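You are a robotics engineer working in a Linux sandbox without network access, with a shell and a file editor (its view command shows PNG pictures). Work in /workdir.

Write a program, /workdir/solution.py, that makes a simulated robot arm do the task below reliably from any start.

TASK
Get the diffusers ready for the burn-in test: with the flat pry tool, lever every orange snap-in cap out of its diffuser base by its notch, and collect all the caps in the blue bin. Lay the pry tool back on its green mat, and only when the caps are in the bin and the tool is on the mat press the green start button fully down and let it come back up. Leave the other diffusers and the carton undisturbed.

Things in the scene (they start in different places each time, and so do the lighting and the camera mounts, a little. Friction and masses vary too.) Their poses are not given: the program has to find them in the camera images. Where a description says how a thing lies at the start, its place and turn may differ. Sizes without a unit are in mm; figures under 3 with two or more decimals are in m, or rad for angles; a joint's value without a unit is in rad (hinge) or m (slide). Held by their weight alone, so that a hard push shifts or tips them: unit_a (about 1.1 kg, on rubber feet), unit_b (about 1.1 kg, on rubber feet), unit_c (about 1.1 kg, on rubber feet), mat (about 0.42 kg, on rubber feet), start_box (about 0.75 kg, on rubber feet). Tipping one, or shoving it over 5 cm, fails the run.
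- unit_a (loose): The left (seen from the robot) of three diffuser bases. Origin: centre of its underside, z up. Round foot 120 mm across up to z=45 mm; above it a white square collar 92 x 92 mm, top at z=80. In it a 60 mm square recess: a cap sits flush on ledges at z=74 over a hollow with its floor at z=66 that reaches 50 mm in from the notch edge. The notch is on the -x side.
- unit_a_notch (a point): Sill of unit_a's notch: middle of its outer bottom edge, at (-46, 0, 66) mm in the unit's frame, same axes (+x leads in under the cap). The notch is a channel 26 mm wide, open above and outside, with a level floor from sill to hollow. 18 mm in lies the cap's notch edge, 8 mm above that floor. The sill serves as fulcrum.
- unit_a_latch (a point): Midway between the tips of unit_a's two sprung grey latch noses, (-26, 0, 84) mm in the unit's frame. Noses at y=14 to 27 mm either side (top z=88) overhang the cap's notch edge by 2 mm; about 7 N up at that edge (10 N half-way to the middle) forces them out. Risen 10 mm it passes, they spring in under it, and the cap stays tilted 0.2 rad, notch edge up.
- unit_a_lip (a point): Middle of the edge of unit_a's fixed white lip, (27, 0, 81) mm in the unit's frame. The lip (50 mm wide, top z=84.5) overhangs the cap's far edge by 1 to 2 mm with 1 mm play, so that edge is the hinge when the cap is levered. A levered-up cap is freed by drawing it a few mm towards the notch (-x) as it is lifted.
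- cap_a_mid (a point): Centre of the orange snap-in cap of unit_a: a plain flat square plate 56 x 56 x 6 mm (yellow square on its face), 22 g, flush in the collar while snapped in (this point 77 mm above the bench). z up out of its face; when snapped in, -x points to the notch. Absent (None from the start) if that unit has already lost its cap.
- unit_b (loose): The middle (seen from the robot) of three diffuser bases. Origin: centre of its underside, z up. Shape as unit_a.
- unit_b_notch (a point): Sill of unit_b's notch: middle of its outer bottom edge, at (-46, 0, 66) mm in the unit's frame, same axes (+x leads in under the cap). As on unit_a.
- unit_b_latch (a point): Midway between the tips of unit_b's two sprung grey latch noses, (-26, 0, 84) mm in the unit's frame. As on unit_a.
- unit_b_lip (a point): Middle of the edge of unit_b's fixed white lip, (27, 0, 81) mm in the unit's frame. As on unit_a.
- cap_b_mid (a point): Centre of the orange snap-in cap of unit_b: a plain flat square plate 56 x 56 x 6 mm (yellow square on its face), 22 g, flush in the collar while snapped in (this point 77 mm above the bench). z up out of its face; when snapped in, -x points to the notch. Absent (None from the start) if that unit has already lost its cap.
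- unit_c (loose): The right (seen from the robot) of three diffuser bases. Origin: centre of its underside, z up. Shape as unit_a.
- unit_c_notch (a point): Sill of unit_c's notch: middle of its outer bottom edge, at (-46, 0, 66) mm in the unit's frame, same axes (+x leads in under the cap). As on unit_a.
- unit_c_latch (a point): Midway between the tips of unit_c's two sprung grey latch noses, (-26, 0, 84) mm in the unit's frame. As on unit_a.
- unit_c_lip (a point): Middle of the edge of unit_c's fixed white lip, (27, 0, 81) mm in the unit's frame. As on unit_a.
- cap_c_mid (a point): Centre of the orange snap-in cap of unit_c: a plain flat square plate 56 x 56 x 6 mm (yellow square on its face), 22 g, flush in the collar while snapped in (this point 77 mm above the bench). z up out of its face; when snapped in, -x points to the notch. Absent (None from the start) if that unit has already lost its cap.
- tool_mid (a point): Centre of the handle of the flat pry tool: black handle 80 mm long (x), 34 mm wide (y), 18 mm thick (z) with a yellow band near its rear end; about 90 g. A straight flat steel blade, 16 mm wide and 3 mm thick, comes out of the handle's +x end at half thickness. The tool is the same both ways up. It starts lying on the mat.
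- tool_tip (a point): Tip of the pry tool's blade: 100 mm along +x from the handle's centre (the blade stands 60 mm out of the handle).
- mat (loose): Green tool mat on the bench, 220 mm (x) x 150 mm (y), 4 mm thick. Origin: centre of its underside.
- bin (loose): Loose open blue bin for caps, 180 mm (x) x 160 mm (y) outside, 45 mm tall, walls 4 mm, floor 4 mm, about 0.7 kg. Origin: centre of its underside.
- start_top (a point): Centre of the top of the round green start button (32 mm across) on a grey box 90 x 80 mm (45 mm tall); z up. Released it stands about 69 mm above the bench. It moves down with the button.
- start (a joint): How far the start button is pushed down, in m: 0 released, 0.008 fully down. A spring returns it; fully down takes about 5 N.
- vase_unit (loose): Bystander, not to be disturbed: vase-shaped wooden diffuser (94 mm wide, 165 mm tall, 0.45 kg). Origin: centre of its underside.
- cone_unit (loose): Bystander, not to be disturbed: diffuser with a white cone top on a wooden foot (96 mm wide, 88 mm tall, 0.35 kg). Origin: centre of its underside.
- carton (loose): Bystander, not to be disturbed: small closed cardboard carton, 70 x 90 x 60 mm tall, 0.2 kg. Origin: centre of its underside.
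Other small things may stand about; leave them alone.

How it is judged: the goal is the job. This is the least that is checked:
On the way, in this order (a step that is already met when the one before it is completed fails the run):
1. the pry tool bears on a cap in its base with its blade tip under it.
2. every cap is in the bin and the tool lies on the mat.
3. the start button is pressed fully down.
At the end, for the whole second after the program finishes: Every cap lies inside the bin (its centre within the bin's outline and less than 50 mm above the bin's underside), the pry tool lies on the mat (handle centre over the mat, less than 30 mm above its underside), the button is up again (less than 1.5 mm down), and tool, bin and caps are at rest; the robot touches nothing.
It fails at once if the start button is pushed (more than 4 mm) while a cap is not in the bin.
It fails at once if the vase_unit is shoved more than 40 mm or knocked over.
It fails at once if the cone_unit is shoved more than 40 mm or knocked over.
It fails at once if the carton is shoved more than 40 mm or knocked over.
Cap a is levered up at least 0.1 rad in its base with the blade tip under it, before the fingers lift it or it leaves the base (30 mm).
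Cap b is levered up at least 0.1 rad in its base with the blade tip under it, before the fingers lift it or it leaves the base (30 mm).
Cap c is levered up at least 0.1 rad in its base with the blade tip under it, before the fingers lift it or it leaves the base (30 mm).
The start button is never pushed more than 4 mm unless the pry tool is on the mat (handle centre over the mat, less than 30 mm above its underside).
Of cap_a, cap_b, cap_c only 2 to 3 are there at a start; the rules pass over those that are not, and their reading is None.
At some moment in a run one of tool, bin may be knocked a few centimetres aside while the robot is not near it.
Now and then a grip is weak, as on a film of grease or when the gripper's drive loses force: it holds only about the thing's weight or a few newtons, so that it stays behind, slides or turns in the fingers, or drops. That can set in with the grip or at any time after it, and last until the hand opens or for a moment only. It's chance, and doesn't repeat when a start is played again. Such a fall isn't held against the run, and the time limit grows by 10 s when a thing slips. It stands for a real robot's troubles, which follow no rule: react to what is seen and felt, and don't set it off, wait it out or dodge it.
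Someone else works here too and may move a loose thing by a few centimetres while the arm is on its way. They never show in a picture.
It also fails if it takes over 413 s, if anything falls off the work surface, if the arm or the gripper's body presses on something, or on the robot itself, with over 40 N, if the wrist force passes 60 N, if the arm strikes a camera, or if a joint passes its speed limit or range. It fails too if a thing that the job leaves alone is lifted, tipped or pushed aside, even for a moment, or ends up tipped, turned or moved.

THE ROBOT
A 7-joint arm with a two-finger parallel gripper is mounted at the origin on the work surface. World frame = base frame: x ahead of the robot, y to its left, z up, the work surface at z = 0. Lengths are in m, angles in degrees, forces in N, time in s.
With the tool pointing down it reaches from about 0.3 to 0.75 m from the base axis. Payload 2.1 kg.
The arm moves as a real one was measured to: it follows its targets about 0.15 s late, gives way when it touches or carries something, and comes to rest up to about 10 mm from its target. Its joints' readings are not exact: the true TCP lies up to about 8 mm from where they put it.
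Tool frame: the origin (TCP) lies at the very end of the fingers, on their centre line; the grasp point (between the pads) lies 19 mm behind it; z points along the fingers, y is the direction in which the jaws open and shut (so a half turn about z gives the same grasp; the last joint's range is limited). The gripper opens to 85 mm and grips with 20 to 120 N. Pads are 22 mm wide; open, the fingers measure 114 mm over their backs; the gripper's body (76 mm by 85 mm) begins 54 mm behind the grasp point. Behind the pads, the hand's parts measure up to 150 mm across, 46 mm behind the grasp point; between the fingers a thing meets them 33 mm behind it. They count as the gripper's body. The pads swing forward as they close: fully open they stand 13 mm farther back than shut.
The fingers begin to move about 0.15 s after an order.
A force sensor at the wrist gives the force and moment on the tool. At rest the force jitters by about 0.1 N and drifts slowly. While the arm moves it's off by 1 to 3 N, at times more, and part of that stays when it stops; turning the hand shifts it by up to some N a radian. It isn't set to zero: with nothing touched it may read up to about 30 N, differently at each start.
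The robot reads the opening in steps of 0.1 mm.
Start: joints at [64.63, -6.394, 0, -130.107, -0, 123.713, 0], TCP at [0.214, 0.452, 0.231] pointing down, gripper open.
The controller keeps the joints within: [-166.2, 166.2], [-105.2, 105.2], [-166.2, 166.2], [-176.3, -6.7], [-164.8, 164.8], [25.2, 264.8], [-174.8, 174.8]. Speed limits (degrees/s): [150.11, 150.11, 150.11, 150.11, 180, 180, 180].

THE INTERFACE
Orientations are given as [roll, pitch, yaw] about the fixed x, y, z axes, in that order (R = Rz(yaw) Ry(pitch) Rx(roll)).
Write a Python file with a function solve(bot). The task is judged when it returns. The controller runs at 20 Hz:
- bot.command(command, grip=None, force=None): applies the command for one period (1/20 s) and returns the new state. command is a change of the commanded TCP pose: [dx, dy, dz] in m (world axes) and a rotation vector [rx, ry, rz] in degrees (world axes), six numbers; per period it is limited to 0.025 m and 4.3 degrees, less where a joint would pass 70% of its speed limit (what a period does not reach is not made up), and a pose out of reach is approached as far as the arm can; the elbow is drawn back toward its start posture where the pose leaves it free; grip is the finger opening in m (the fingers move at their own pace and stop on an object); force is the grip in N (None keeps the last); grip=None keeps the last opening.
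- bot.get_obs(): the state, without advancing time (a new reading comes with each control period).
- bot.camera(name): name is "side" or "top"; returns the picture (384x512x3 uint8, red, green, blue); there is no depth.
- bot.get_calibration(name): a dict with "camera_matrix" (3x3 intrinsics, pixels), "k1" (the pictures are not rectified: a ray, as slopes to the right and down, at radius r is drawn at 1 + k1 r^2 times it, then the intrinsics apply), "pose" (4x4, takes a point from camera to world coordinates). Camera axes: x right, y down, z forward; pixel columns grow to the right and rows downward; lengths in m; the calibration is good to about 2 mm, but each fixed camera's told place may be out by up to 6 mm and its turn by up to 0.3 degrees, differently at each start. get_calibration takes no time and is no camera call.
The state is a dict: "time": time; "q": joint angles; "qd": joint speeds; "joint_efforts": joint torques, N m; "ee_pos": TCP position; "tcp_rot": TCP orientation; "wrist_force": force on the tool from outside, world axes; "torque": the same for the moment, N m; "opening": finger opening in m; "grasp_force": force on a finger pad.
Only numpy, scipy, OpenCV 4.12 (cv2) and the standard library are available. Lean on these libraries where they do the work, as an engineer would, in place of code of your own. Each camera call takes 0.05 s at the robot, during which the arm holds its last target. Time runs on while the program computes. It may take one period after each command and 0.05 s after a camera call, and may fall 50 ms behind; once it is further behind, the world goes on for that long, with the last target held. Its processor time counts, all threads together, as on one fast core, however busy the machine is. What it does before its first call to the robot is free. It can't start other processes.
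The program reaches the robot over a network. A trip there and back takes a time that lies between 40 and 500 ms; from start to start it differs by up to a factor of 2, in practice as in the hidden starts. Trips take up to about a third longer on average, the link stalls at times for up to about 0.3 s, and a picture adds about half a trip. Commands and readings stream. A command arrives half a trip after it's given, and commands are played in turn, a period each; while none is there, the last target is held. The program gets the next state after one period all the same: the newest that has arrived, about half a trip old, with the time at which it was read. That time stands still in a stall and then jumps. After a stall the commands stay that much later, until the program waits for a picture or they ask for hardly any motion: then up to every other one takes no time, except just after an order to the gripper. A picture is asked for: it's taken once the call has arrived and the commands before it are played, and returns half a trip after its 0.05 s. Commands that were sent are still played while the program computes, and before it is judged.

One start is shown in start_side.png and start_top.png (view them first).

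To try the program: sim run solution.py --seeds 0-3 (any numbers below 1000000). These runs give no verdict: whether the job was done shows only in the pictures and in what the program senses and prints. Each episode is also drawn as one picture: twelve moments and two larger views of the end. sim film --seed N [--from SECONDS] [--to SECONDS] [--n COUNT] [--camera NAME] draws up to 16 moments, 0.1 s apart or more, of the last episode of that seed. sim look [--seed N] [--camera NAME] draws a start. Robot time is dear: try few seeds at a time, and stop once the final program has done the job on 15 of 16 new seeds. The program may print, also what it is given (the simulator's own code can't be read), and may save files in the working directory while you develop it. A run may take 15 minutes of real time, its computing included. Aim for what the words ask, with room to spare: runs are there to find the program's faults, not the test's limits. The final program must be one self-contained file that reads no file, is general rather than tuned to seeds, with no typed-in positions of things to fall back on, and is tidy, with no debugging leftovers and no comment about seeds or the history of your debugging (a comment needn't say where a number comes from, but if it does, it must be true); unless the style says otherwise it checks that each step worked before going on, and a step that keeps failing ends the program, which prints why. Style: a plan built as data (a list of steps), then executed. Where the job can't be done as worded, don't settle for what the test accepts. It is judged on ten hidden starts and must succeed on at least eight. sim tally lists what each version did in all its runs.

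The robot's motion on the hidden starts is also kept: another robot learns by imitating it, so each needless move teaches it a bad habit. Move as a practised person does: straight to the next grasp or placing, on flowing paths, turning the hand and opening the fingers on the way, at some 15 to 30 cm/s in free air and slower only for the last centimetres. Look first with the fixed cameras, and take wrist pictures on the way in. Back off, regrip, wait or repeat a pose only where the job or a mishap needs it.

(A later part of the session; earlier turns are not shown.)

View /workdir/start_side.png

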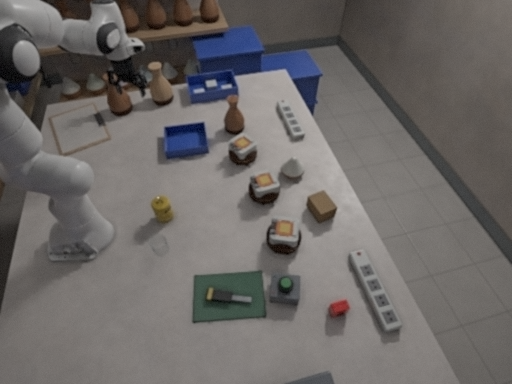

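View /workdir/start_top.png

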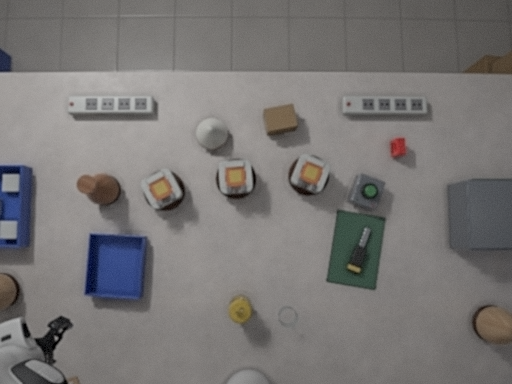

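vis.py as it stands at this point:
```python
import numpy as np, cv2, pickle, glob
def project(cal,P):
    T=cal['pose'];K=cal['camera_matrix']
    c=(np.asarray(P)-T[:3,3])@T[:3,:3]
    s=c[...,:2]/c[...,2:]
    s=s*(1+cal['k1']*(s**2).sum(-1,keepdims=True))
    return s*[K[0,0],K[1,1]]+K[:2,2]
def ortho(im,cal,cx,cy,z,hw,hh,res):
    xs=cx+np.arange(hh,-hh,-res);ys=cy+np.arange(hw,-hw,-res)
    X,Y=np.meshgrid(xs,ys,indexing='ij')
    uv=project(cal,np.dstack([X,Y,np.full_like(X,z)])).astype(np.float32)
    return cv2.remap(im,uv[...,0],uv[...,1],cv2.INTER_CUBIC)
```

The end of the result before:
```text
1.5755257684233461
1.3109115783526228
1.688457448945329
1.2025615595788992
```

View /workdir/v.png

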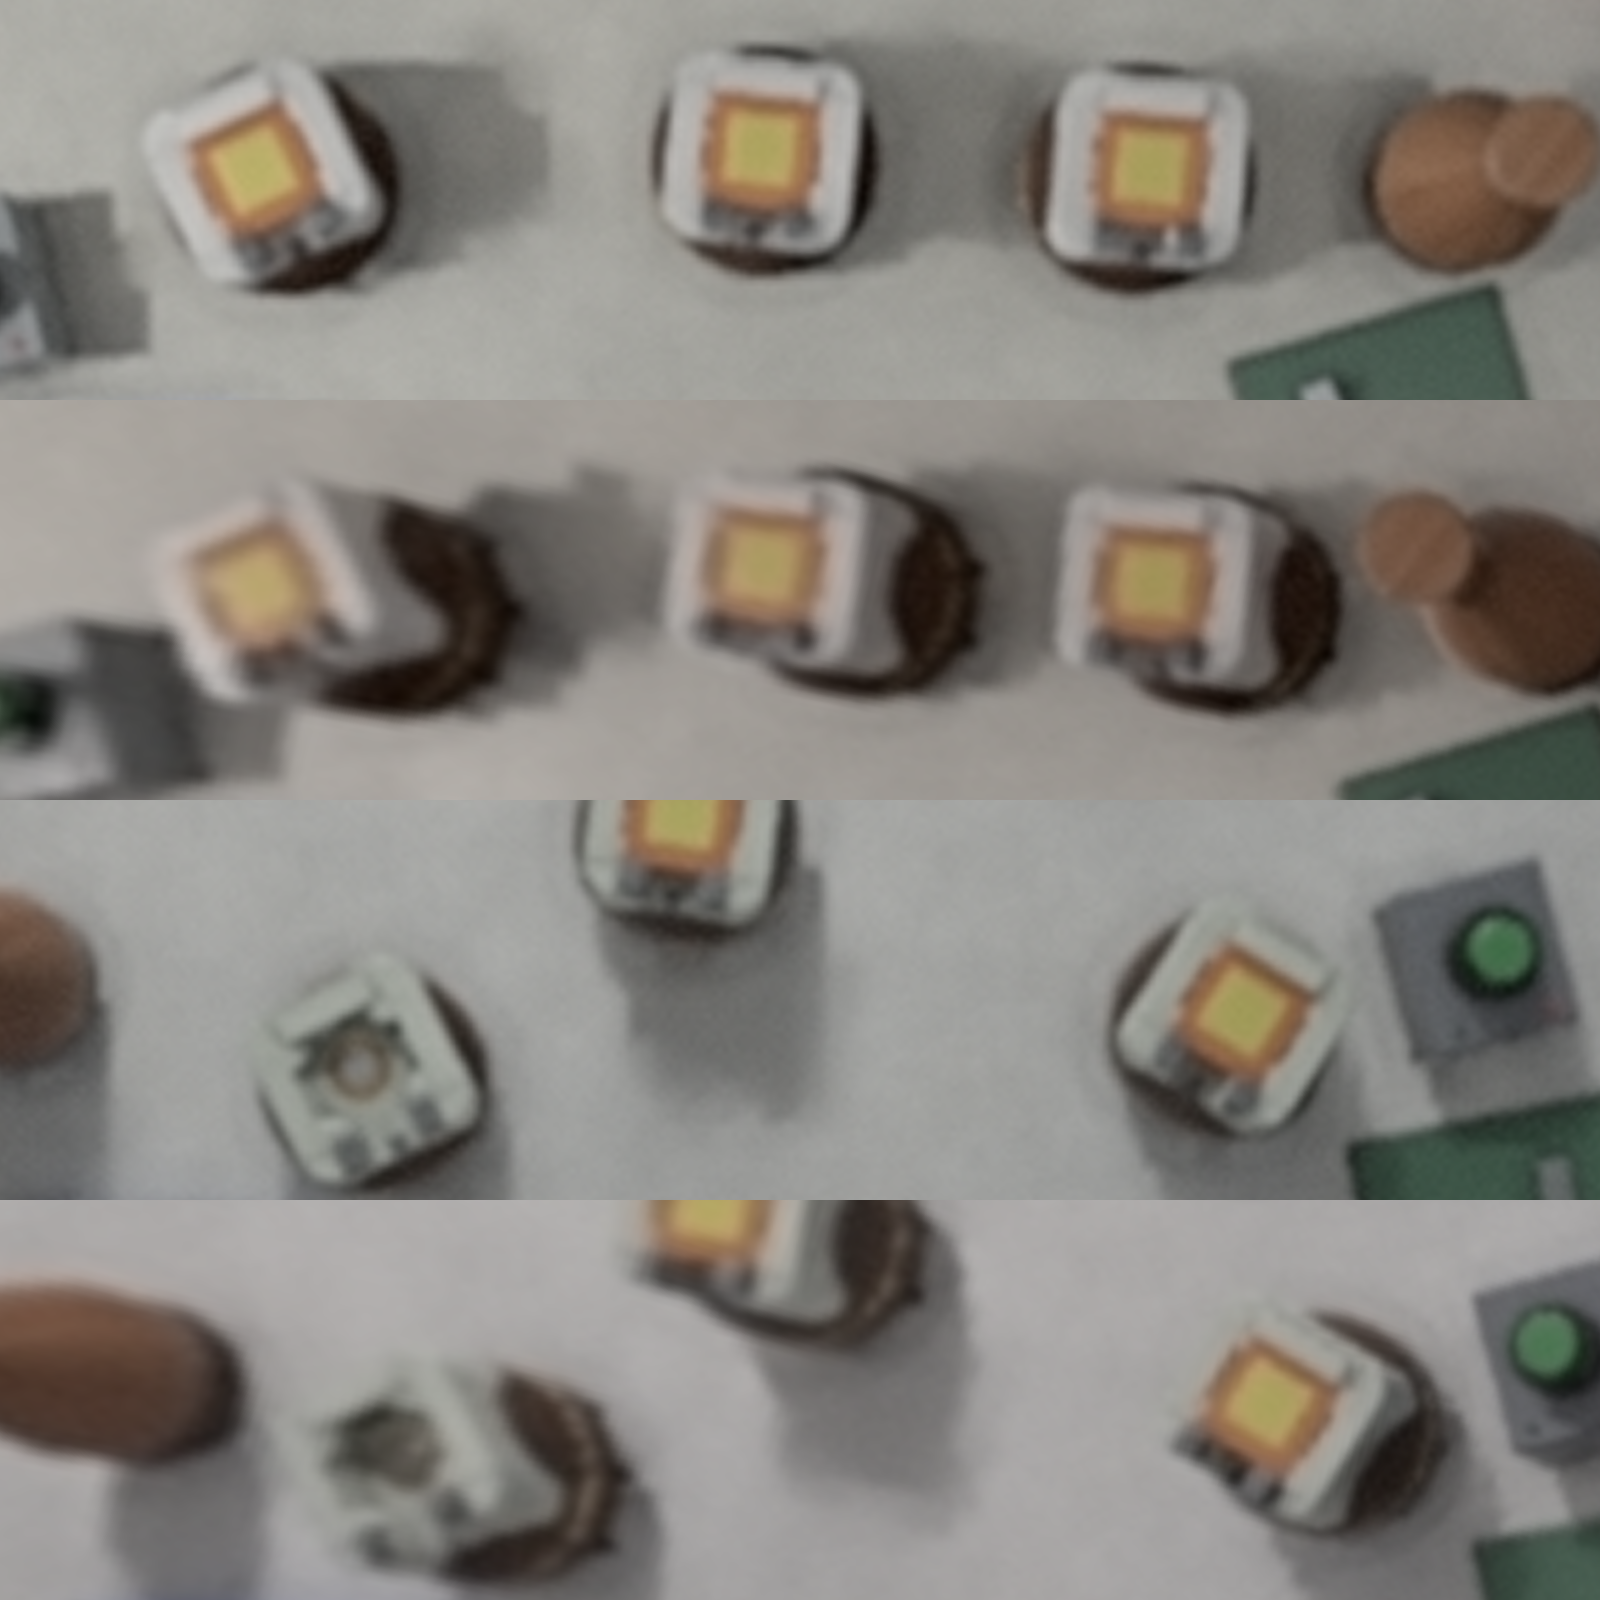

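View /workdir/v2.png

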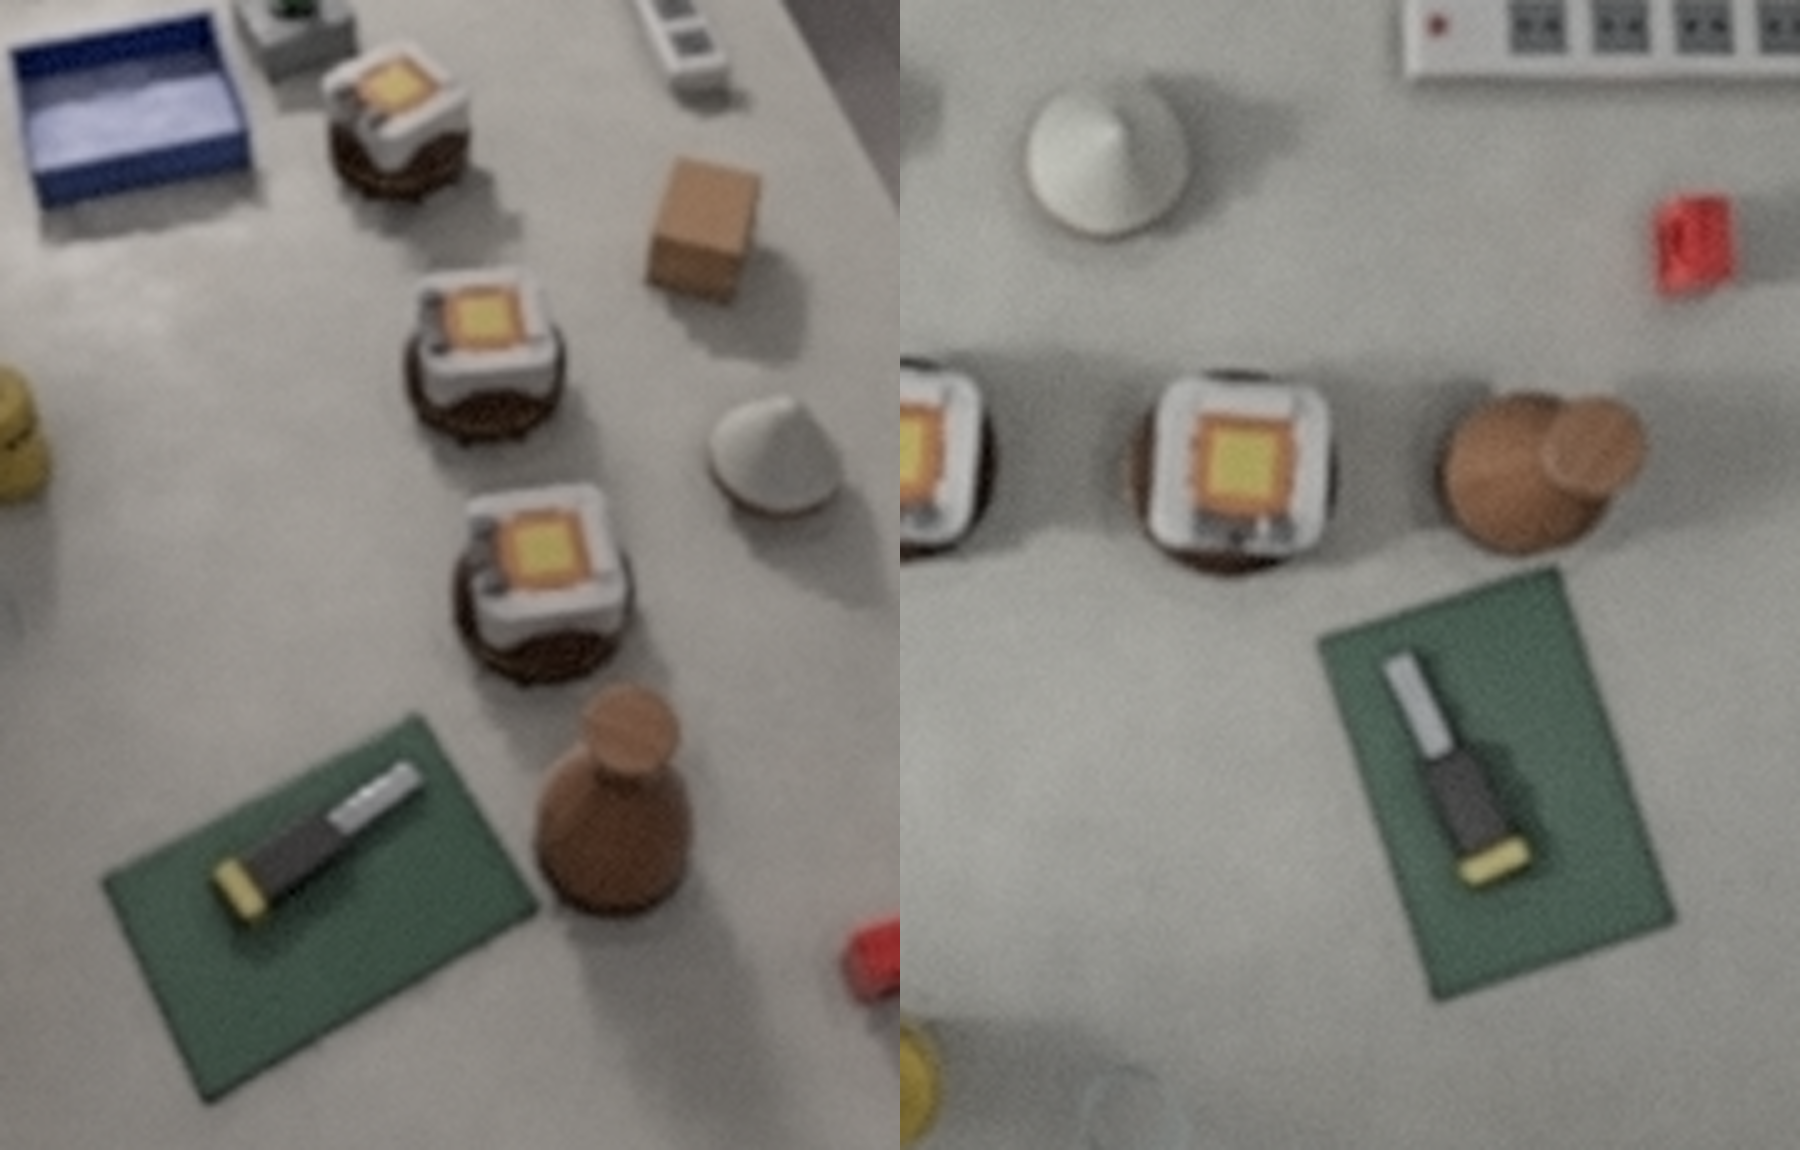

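```bash
cd /workdir; cat > t1.py <<'E'
from vis import *
d=pickle.load(open(sorted(glob.glob('data/g*'))[0],'rb'))
cal=d['top_cal']
rows=[]
for s in (6,9,12,17,19,21,22,24):
    im=cv2.imread(f'looks/top_{s}.png')[...,::-1].copy()
    o=ortho(im,cal,.48,0,.04,.6,.33,.003).astype(np.float32)
    w=np.median(o.reshape(-1,3),0); n=o/w
    r,g,b=n[...,0],n[...,1],n[...,2]; s_=r+g+b+.1
    f=[(r-b)/s_*2,(np.minimum(r,g)-b)/s_*3,(g-np.maximum(r,b))/s_*6,(b-np.maximum(r,g))/s_*3]
    rows.append(np.hstack([np.clip(n*170,0,255)]+[np.dstack([np.clip(x*255,0,255)]*3) for x in f[:3]]))
    print(w)
cv2.imwrite('v.png',np.vstack(rows)[...,::-1].astype(np.uint8))
im=d['top'][0]
np.set_printoptions(linewidth=250)
u,v=project(cal,[.595,.02,.08]).astype(int)
for k in range(3): print(im[v,u-20:u+21,k])
for k in range(3): print(im[v-20:v+21,u,k])
E
python3 t1.py
```

View /workdir/v.png

```text
[130. 130. 130.]
[146. 144. 137.]
[138. 140. 136.]
[138. 139. 139.]
[134. 129. 128.]
[137. 136. 131.]
[150. 148. 146.]
[134. 131. 129.]
[148 113  82 118 169 186 183 184 181 175 160 153 156 164 180 187 190 185 181 181 178 176 180 180 182 185 174 169 160 155 147 151 175 185 184 185 180 149  89  30  19]
[143 107  76 112 165 184 182 181 174 162 137 119 116 122 142 156 166 165 164 165 163 162 166 165 165 163 146 133 119 114 113 126 161 178 181 184 179 147  85  24  13]
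[136 101  70 107 161 181 179 177 169 153 123  98  86  83  95 103 107 103 100 100  98  96 101 100 102 104  92  86  80  84  91 112 153 173 178 181 177 144  82  21   9]
[117 153 166 173 179 183 179 157 142 143 160 177 180 178 174 174 175 173 174 177 178 181 178 169 161 160 145 115  96  86  72  67  82  93  85  68  61  61  55  90 136]
[116 152 165 171 175 174 162 131 110 110 130 153 162 165 163 164 165 163 164 165 163 161 150 133 120 118 107  86  77  75  66  64  79  88  78  58  49  50  45  83 131]
[113 150 163 169 171 168 151 113  83  72  82  97 100  99  95  96  96  94  96  98  98  99  95  85  79  86  83  70  66  68  62  61  76  85  74  52  43  43  38  76 125]
```

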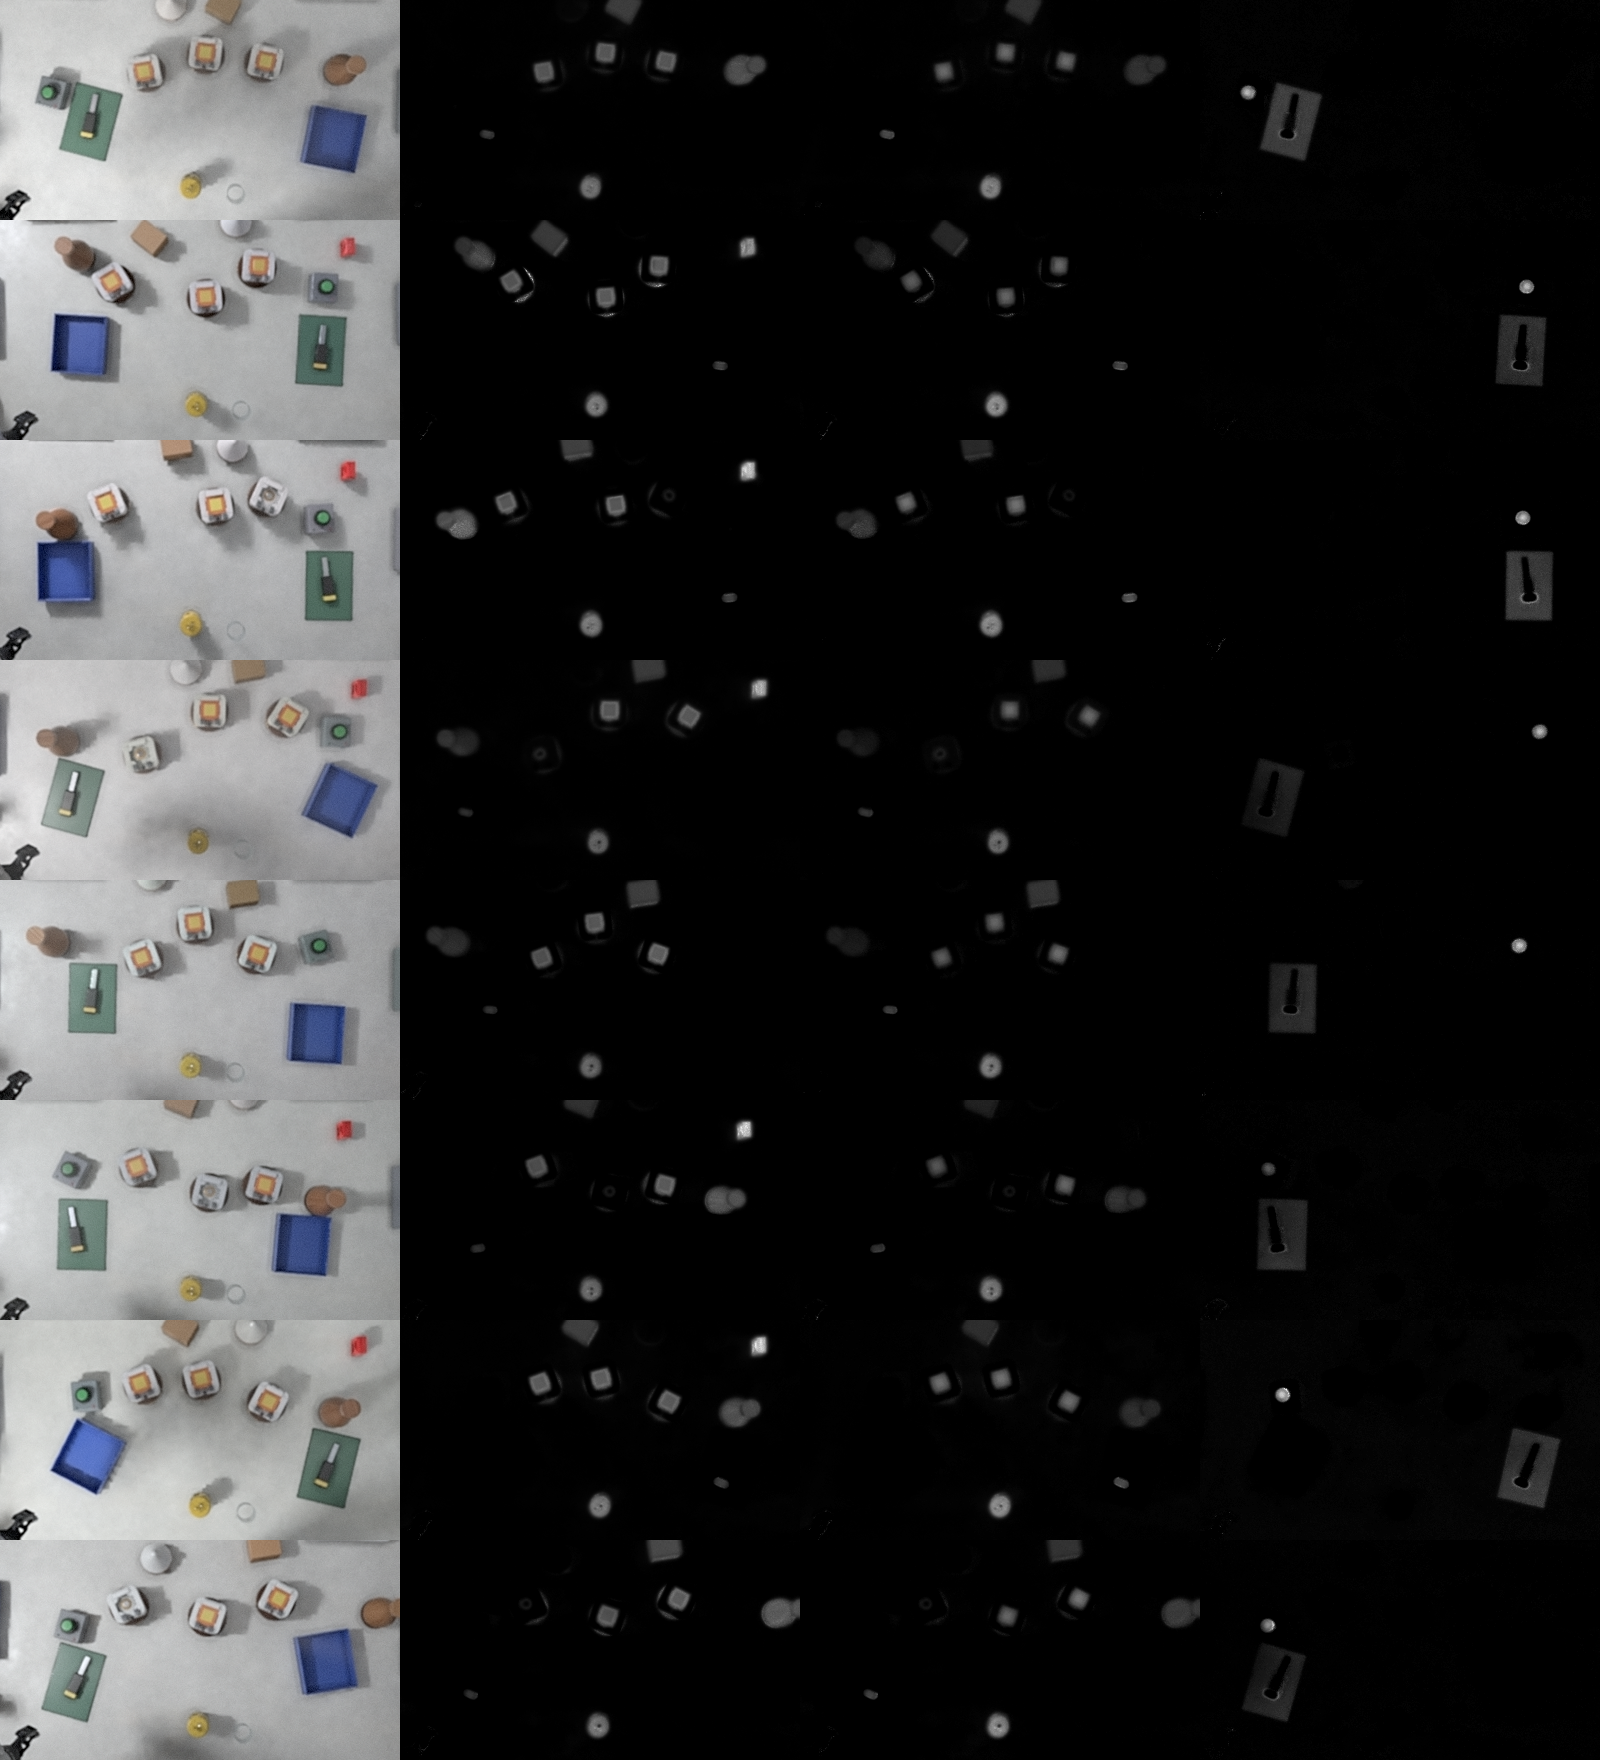

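```bash
cd /workdir; cat > p_head.py <<'E'
import itertools
from collections import deque, namedtuple

import cv2
import numpy as np
from scipy.optimize import least_squares
from scipy.spatial.transform import Rotation, Slerp
from scipy.special import expit

cv2.setNumThreads(1)

UP = np.array([0.0, 0.0, 1.0])


def heading(yaw):
    return np.array([np.cos(yaw), np.sin(yaw), 0.0])


def wrap(angle, period=2 * np.pi):
    return (angle + period / 2) % period - period / 2


class Pose:
    """A rigid transform: position p and rotation matrix R."""

    def __init__(self, p=(0, 0, 0), R=np.eye(3)):
        self.p, self.R = np.array(p, float), np.array(R, float)

    @staticmethod
    def of(p, yaw=0.0, rise=0.0):
        """The frame at p whose x axis heads along yaw and points up by the angle rise."""
        c, s, cr, sr = np.cos(yaw), np.sin(yaw), np.cos(rise), np.sin(rise)
        return Pose(p, [[c * cr, -s, -c * sr], [s * cr, c, -s * sr], [sr, 0, cr]])

    def __matmul__(self, other):
        return Pose(self(other.p), self.R @ other.R)

    def __call__(self, points):
        return np.asarray(points, float) @ self.R.T + self.p

    def inv(self):
        return Pose(-self.R.T @ self.p, self.R.T)

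    def shifted(self, offset):
        return Pose(self.p + offset, self.R)

    @property
    def yaw(self):
        return np.arctan2(self.R[1, 0], self.R[0, 0])

    @property
    def rise(self):
        return np.arcsin(self.R[2, 0])


def box(x, y, z):
    """The corners of a box from its ranges in mm."""
    return np.array(list(itertools.product(x, y, z))) / 1000

E
cat > v0.py <<'E'
from p_head import *
Blob = namedtuple("Blob", "centre length width yaw area pixels")
class Picture:
    def __init__(self, rgb, cal):
        self.K, self.k1 = cal["camera_matrix"], cal["k1"]
        self.pose = Pose(cal["pose"][:3, 3], cal["pose"][:3, :3])
        grid = np.array([(x, y, 0) for x in np.linspace(0.3, 0.75, 20) for y in np.linspace(-0.4, 0.4, 30)])
        u, v = np.clip(self.project(grid).astype(int), 0, [511, 383]).T
        self.rgb = rgb.astype(np.float32) / np.median(rgb[v, u], axis=0).astype(np.float32)
        r, g, b = cv2.split(cv2.GaussianBlur(self.rgb, (0, 0), 0.7))
        self.green, self.blue = g - np.maximum(r, b), b - np.maximum(r, g)
        self.warm, self.red, self.yellow, self.grey = r - b, r - g, np.minimum(r,g) - b, (r + g + b) / 3
    def project(self, points):
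        c = (points - self.pose.p) @ self.pose.R
        s = c[..., :2] / c[..., 2:]
        return s * (1 + self.k1 * (s**2).sum(-1, keepdims=True)) * self.K[0, 0] + self.K[:2, 2]
    def on_plane(self, pixels, z):
        d = s = (np.asarray(pixels, float) - self.K[:2, 2]) / self.K[0, 0]
        for _ in range(4):
            s = d / (1 + self.k1 * (s**2).sum(-1, keepdims=True))
        ray = np.concatenate([s, np.ones_like(s[..., :1])], -1) @ self.pose.R.T
        return self.pose.p + ray * (z - self.pose.p[2]) / ray[..., 2:]
    def blobs(self, mask, z, least=6):
        n, labels, stats, _ = cv2.connectedComponentsWithStats(mask.astype(np.uint8))
        out = []
        for i in np.flatnonzero(stats[:, 4] >= least):
            if i == 0: continue
            x, y, w, h, _ = stats[i]
            px = np.argwhere(labels[y:y+h, x:x+w] == i)[:, ::-1] + (x, y)
            pts = self.on_plane(px, z)
            if not (0.2 < np.hypot(*pts.mean(0)[:2]) < 0.9): continue
            c, (a, b), ang = cv2.minAreaRect(pts[:, :2].astype(np.float32)*1000)
            yaw = np.radians(ang if a >= b else ang + 90)
            out.append(Blob(np.array([c[0]/1000, c[1]/1000, z]), max(a, b)/1000, min(a, b)/1000, wrap(yaw, np.pi), len(px), px))
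        return out
E
cat > t2.py <<'E'
from v0 import *
import pickle,glob
np.set_printoptions(precision=3,suppress=True,linewidth=200)
d=pickle.load(open(sorted(glob.glob('data/g*'))[0],'rb'))
cal=d['top_cal']
def show(n,p,bs):
    for b in bs:
        u,v=b.pixels.T
        print('  ',n,b.centre[:2],'%.3f %.3f %4.0f %4d'%(b.length,b.width,np.degrees(b.yaw),b.area),np.array([np.percentile(f[v,u],[10,50,90]) for f in (p.warm,p.red,p.yellow,p.green,p.blue,p.grey)]).round(2).tolist())
for s in (9,17,21,22):
    im=cv2.imread(f'looks/top_{s}.png')[...,::-1].copy()
    p=Picture(im,cal); print(s)
    show('green',p,p.blobs(p.green>.04,0.004))
    show('blue',p,p.blobs(p.blue>.12,0.045))
    show('warm',p,p.blobs(p.warm>.22,0.08))
E
python3 t2.py
```

```text
9
   green [ 0.616 -0.389] 0.042 0.039   90  162 [[-0.09, -0.07, -0.04], [-0.31, -0.19, -0.11], [-0.09, -0.07, -0.04], [0.06, 0.13, 0.22], [-0.22, -0.13, -0.06], [0.29, 0.53, 0.66]]
   green [ 0.42  -0.372] 0.205 0.137   -4 2459 [[-0.11, -0.1, -0.08], [-0.16, -0.15, -0.12], [-0.11, -0.1, -0.08], [0.04, 0.05, 0.05], [-0.05, -0.05, -0.04], [0.48, 0.52, 0.54]]
   blue [0.54 0.66] 0.243 0.089    4 1987 [[-0.43, -0.28, -0.18], [-0.09, -0.06, -0.04], [-0.43, -0.28, -0.18], [-0.34, -0.22, -0.15], [0.15, 0.22, 0.34], [0.32, 0.48, 0.82]]
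   blue [0.438 0.361] 0.180 0.166   -4 3690 [[-0.5, -0.41, -0.23], [-0.11, -0.09, -0.04], [-0.5, -0.41, -0.23], [-0.39, -0.32, -0.18], [0.18, 0.32, 0.39], [0.24, 0.6, 0.7]]
   warm [0.749 0.148] 0.084 0.062   53  620 [[0.24, 0.29, 0.3], [0.13, 0.16, 0.16], [0.11, 0.13, 0.14], [-0.16, -0.16, -0.13], [-0.3, -0.29, -0.24], [0.81, 0.84, 0.85]]
   warm [ 0.719 -0.427] 0.055 0.047   -0  294 [[0.27, 0.48, 0.59], [0.27, 0.49, 0.6], [-0.02, -0.01, 0.0], [-0.6, -0.49, -0.27], [-0.59, -0.48, -0.27], [0.6, 0.66, 0.79]]
   warm [0.723 0.394] 0.039 0.038   46  163 [[0.23, 0.25, 0.26], [0.15, 0.16, 0.17], [0.08, 0.09, 0.09], [-0.17, -0.16, -0.15], [-0.26, -0.25, -0.23], [0.82, 0.86, 0.88]]
   warm [ 0.666 -0.17 ] 0.054 0.053   -1  356 [[0.27, 0.46, 0.49], [0.15, 0.22, 0.27], [0.08, 0.2, 0.33], [-0.27, -0.22, -0.15], [-0.49, -0.46, -0.27], [0.7, 0.79, 0.86]]
   warm [0.62  0.257] 0.056 0.056   27  365 [[0.28, 0.47, 0.51], [0.16, 0.22, 0.28], [0.08, 0.2, 0.33], [-0.28, -0.22, -0.16], [-0.51, -0.47, -0.28], [0.74, 0.85, 0.98]]
   warm [ 0.576 -0.017] 0.056 0.055   -0  376 [[0.28, 0.48, 0.51], [0.16, 0.23, 0.28], [0.08, 0.21, 0.34], [-0.28, -0.23, -0.16], [-0.51, -0.48, -0.28], [0.72, 0.81, 0.91]]
   warm [ 0.376 -0.347] 0.027 0.011   89   45 [[0.23, 0.28, 0.32], [0.05, 0.07, 0.09], [0.18, 0.21, 0.24], [-0.09, -0.07, -0.05], [-0.32, -0.28, -0.23], [0.66, 0.81, 0.86]]
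   warm [0.264 0.012] 0.066 0.059   -0  483 [[0.28, 0.47, 0.56], [0.07, 0.11, 0.13], [0.21, 0.36, 0.43], [-0.13, -0.11, -0.07], [-0.56, -0.47, -0.28], [0.66, 0.76, 0.85]]
   warm [ 0.229 -0.685] 0.080 0.076   -4  731 [[0.24, 0.26, 0.27], [0.13, 0.14, 0.15], [0.1, 0.12, 0.12], [-0.15, -0.14, -0.13], [-0.27, -0.26, -0.24], [0.62, 0.73, 0.77]]
17
   green [ 0.6  -0.43] 0.043 0.039   90  177 [[-0.05, -0.04, -0.03], [-0.25, -0.16, -0.08], [-0.05, -0.04, -0.03], [0.05, 0.12, 0.2], [-0.2, -0.12, -0.05], [0.36, 0.51, 0.61]]
   green [0.398 0.394] 0.198 0.131  -16 1304 [[-0.06, -0.05, -0.05], [-0.11, -0.1, -0.09], [-0.06, -0.05, -0.05], [0.04, 0.04, 0.05], [-0.05, -0.04, -0.04], [0.7, 0.75, 0.81]]
   green [0.346 0.422] 0.058 0.026   61   55 [[-0.03, -0.01, 0.02], [-0.07, -0.06, -0.05], [-0.03, -0.01, 0.02], [0.04, 0.05, 0.05], [-0.06, -0.05, -0.04], [0.73, 0.83, 0.9]]
   blue [0.583 0.658] 0.245 0.102    3 2080 [[-0.43, -0.27, -0.19], [-0.1, -0.06, -0.04], [-0.43, -0.27, -0.19], [-0.32, -0.21, -0.15], [0.15, 0.21, 0.32], [0.46, 0.61, 0.73]]
   blue [ 0.392 -0.417] 0.179 0.170  -25 3782 [[-0.41, -0.34, -0.22], [-0.1, -0.08, -0.05], [-0.41, -0.34, -0.22], [-0.31, -0.26, -0.17], [0.17, 0.26, 0.31], [0.41, 0.52, 0.58]]
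   warm [ 0.78  -0.139] 0.074 0.053  -80  469 [[0.23, 0.24, 0.24], [0.11, 0.11, 0.11], [0.12, 0.13, 0.13], [-0.11, -0.11, -0.11], [-0.24, -0.24, -0.23], [0.67, 0.68, 0.69]]
   warm [ 0.716 -0.461] 0.056 0.046   -3  300 [[0.26, 0.46, 0.59], [0.27, 0.46, 0.59], [-0.0, -0.0, 0.0], [-0.59, -0.46, -0.27], [-0.59, -0.46, -0.26], [0.54, 0.6, 0.74]]
   warm [ 0.653 -0.027] 0.054 0.053   -0  372 [[0.28, 0.44, 0.47], [0.12, 0.2, 0.25], [0.09, 0.2, 0.35], [-0.25, -0.2, -0.12], [-0.47, -0.44, -0.28], [0.68, 0.76, 0.9]]
   warm [ 0.636 -0.256] 0.057 0.056   58  371 [[0.26, 0.42, 0.45], [0.11, 0.19, 0.24], [0.09, 0.19, 0.33], [-0.24, -0.19, -0.11], [-0.45, -0.42, -0.26], [0.65, 0.73, 0.84]]
   warm [0.562 0.445] 0.020 0.011   90   31 [[0.22, 0.22, 0.23], [0.14, 0.14, 0.14], [0.08, 0.09, 0.09], [-0.14, -0.14, -0.14], [-0.23, -0.22, -0.22], [0.71, 0.73, 0.76]]
   warm [0.358 0.391] 0.026 0.010   72   35 [[0.23, 0.26, 0.29], [0.04, 0.05, 0.06], [0.19, 0.21, 0.23], [-0.06, -0.05, -0.04], [-0.29, -0.26, -0.23], [0.98, 1.07, 1.11]]
   warm [0.272 0.007] 0.061 0.054   -0  391 [[0.24, 0.31, 0.35], [0.07, 0.08, 0.09], [0.18, 0.23, 0.26], [-0.09, -0.08, -0.07], [-0.35, -0.31, -0.24], [0.54, 0.59, 0.63]]
   warm [ 0.188 -0.703] 0.034 0.029   25  100 [[0.22, 0.22, 0.23], [0.1, 0.11, 0.11], [0.11, 0.12, 0.12], [-0.11, -0.11, -0.1], [-0.23, -0.22, -0.22], [0.56, 0.6, 0.64]]
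21
   green [0.609 0.409] 0.036 0.033   90  128 [[-0.05, -0.04, -0.02], [-0.18, -0.12, -0.08], [-0.05, -0.04, -0.02], [0.05, 0.08, 0.13], [-0.13, -0.08, -0.05], [0.5, 0.72, 0.8]]
   green [0.405 0.365] 0.213 0.144   -2 2789 [[-0.08, -0.07, -0.05], [-0.14, -0.12, -0.1], [-0.08, -0.07, -0.05], [0.04, 0.06, 0.06], [-0.06, -0.06, -0.04], [0.64, 0.69, 0.75]]
   blue [0.54  0.681] 0.245 0.048    4 1131 [[-0.26, -0.22, -0.17], [-0.05, -0.05, -0.04], [-0.26, -0.22, -0.17], [-0.21, -0.17, -0.14], [0.14, 0.17, 0.21], [0.48, 0.53, 1.03]]
   blue [ 0.378 -0.303] 0.179 0.167   -5 3741 [[-0.42, -0.4, -0.24], [-0.11, -0.1, -0.05], [-0.42, -0.4, -0.24], [-0.32, -0.3, -0.19], [0.19, 0.3, 0.32], [0.34, 0.48, 0.54]]
   warm [0.801 0.056] 0.064 0.051   67  383 [[0.22, 0.23, 0.23], [0.12, 0.13, 0.13], [0.1, 0.1, 0.1], [-0.13, -0.13, -0.12], [-0.23, -0.23, -0.22], [0.73, 0.74, 0.75]]
   warm [ 0.712 -0.416] 0.057 0.049    4  304 [[0.27, 0.5, 0.64], [0.26, 0.5, 0.65], [-0.01, -0.0, 0.01], [-0.65, -0.5, -0.26], [-0.64, -0.5, -0.27], [0.48, 0.54, 0.72]]
   warm [0.606 0.184] 0.055 0.054  -70  357 [[0.27, 0.41, 0.44], [0.14, 0.2, 0.23], [0.08, 0.18, 0.3], [-0.23, -0.2, -0.14], [-0.44, -0.41, -0.27], [0.74, 0.82, 0.93]]
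   warm [ 0.553 -0.187] 0.055 0.054   74  365 [[0.28, 0.44, 0.47], [0.14, 0.21, 0.25], [0.09, 0.2, 0.32], [-0.25, -0.21, -0.14], [-0.47, -0.44, -0.28], [0.66, 0.73, 0.83]]
   warm [ 0.508 -0.364] 0.106 0.063   89  678 [[0.24, 0.29, 0.31], [0.16, 0.18, 0.2], [0.08, 0.1, 0.12], [-0.2, -0.18, -0.16], [-0.31, -0.29, -0.24], [0.53, 0.57, 0.61]]
   warm [0.369 0.355] 0.025 0.008   90   32 [[0.23, 0.26, 0.28], [0.06, 0.07, 0.08], [0.17, 0.19, 0.2], [-0.08, -0.07, -0.06], [-0.28, -0.26, -0.23], [0.87, 0.96, 1.0]]
   warm [0.251 0.029] 0.066 0.059   -0  478 [[0.27, 0.41, 0.48], [0.07, 0.1, 0.12], [0.2, 0.3, 0.36], [-0.12, -0.1, -0.07], [-0.48, -0.41, -0.27], [0.64, 0.76, 0.82]]
   warm [ 0.214 -0.677] 0.097 0.065   73  688 [[0.23, 0.24, 0.25], [0.12, 0.13, 0.13], [0.11, 0.11, 0.12], [-0.13, -0.13, -0.12], [-0.25, -0.24, -0.23], [0.6, 0.65, 0.67]]
22
   green [0.591 0.366] 0.045 0.043   64  190 [[-0.09, -0.07, -0.04], [-0.38, -0.22, -0.11], [-0.09, -0.07, -0.04], [0.06, 0.15, 0.29], [-0.29, -0.15, -0.06], [0.27, 0.62, 0.77]]
   green [ 0.363 -0.395] 0.220 0.150  -13 3184 [[-0.07, -0.06, -0.04], [-0.14, -0.12, -0.09], [-0.07, -0.06, -0.04], [0.05, 0.06, 0.07], [-0.07, -0.06, -0.05], [0.47, 0.56, 0.63]]
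   blue [0.557 0.655] 0.250 0.101    4 2303 [[-0.63, -0.41, -0.22], [-0.17, -0.1, -0.05], [-0.63, -0.41, -0.22], [-0.47, -0.3, -0.17], [0.17, 0.3, 0.47], [0.44, 0.63, 0.83]]
   blue [0.403 0.336] 0.186 0.170  -27 3936 [[-0.68, -0.55, -0.29], [-0.18, -0.14, -0.07], [-0.68, -0.55, -0.29], [-0.5, -0.41, -0.23], [0.23, 0.41, 0.5], [0.35, 0.75, 0.85]]
   warm [0.779 0.059] 0.084 0.068   61  682 [[0.24, 0.29, 0.3], [0.12, 0.15, 0.15], [0.12, 0.14, 0.15], [-0.15, -0.15, -0.12], [-0.3, -0.29, -0.24], [0.74, 0.76, 0.78]]
   warm [ 0.723 -0.46 ] 0.058 0.050   -0  336 [[0.27, 0.55, 0.74], [0.26, 0.54, 0.74], [-0.0, 0.01, 0.02], [-0.74, -0.54, -0.26], [-0.74, -0.55, -0.27], [0.56, 0.65, 0.83]]
   warm [ 0.629 -0.003] 0.057 0.056  -76  380 [[0.26, 0.44, 0.48], [0.11, 0.19, 0.22], [0.1, 0.23, 0.36], [-0.22, -0.19, -0.11], [-0.48, -0.44, -0.26], [0.63, 0.72, 0.83]]
   warm [0.616 0.175] 0.057 0.056  -70  384 [[0.29, 0.49, 0.52], [0.12, 0.2, 0.25], [0.11, 0.25, 0.39], [-0.25, -0.2, -0.12], [-0.52, -0.49, -0.29], [0.7, 0.82, 0.93]]
   warm [ 0.562 -0.198] 0.057 0.055   63  383 [[0.29, 0.47, 0.5], [0.11, 0.19, 0.24], [0.11, 0.24, 0.37], [-0.24, -0.19, -0.11], [-0.5, -0.47, -0.29], [0.7, 0.78, 0.89]]
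   warm [ 0.529 -0.406] 0.106 0.066  -85  700 [[0.23, 0.27, 0.3], [0.15, 0.17, 0.19], [0.09, 0.1, 0.12], [-0.19, -0.17, -0.15], [-0.3, -0.27, -0.23], [0.54, 0.6, 0.63]]
   warm [ 0.327 -0.35 ] 0.032 0.014   71   58 [[0.24, 0.3, 0.35], [0.03, 0.05, 0.07], [0.21, 0.25, 0.28], [-0.07, -0.05, -0.03], [-0.35, -0.3, -0.24], [0.69, 0.87, 0.95]]
   warm [0.281 0.659] 0.024 0.020    3   61 [[0.22, 0.24, 0.26], [0.1, 0.1, 0.11], [0.13, 0.14, 0.15], [-0.11, -0.1, -0.1], [-0.26, -0.24, -0.22], [0.78, 0.86, 0.97]]
   warm [0.26  0.003] 0.068 0.062   -0  524 [[0.29, 0.53, 0.64], [0.07, 0.12, 0.14], [0.22, 0.41, 0.5], [-0.14, -0.12, -0.07], [-0.64, -0.53, -0.29], [0.72, 0.88, 1.04]]
   warm [ 0.194 -0.705] 0.048 0.037   63  183 [[0.22, 0.23, 0.24], [0.1, 0.1, 0.11], [0.13, 0.13, 0.13], [-0.11, -0.1, -0.1], [-0.24, -0.23, -0.22], [0.65, 0.68, 0.7]]
```

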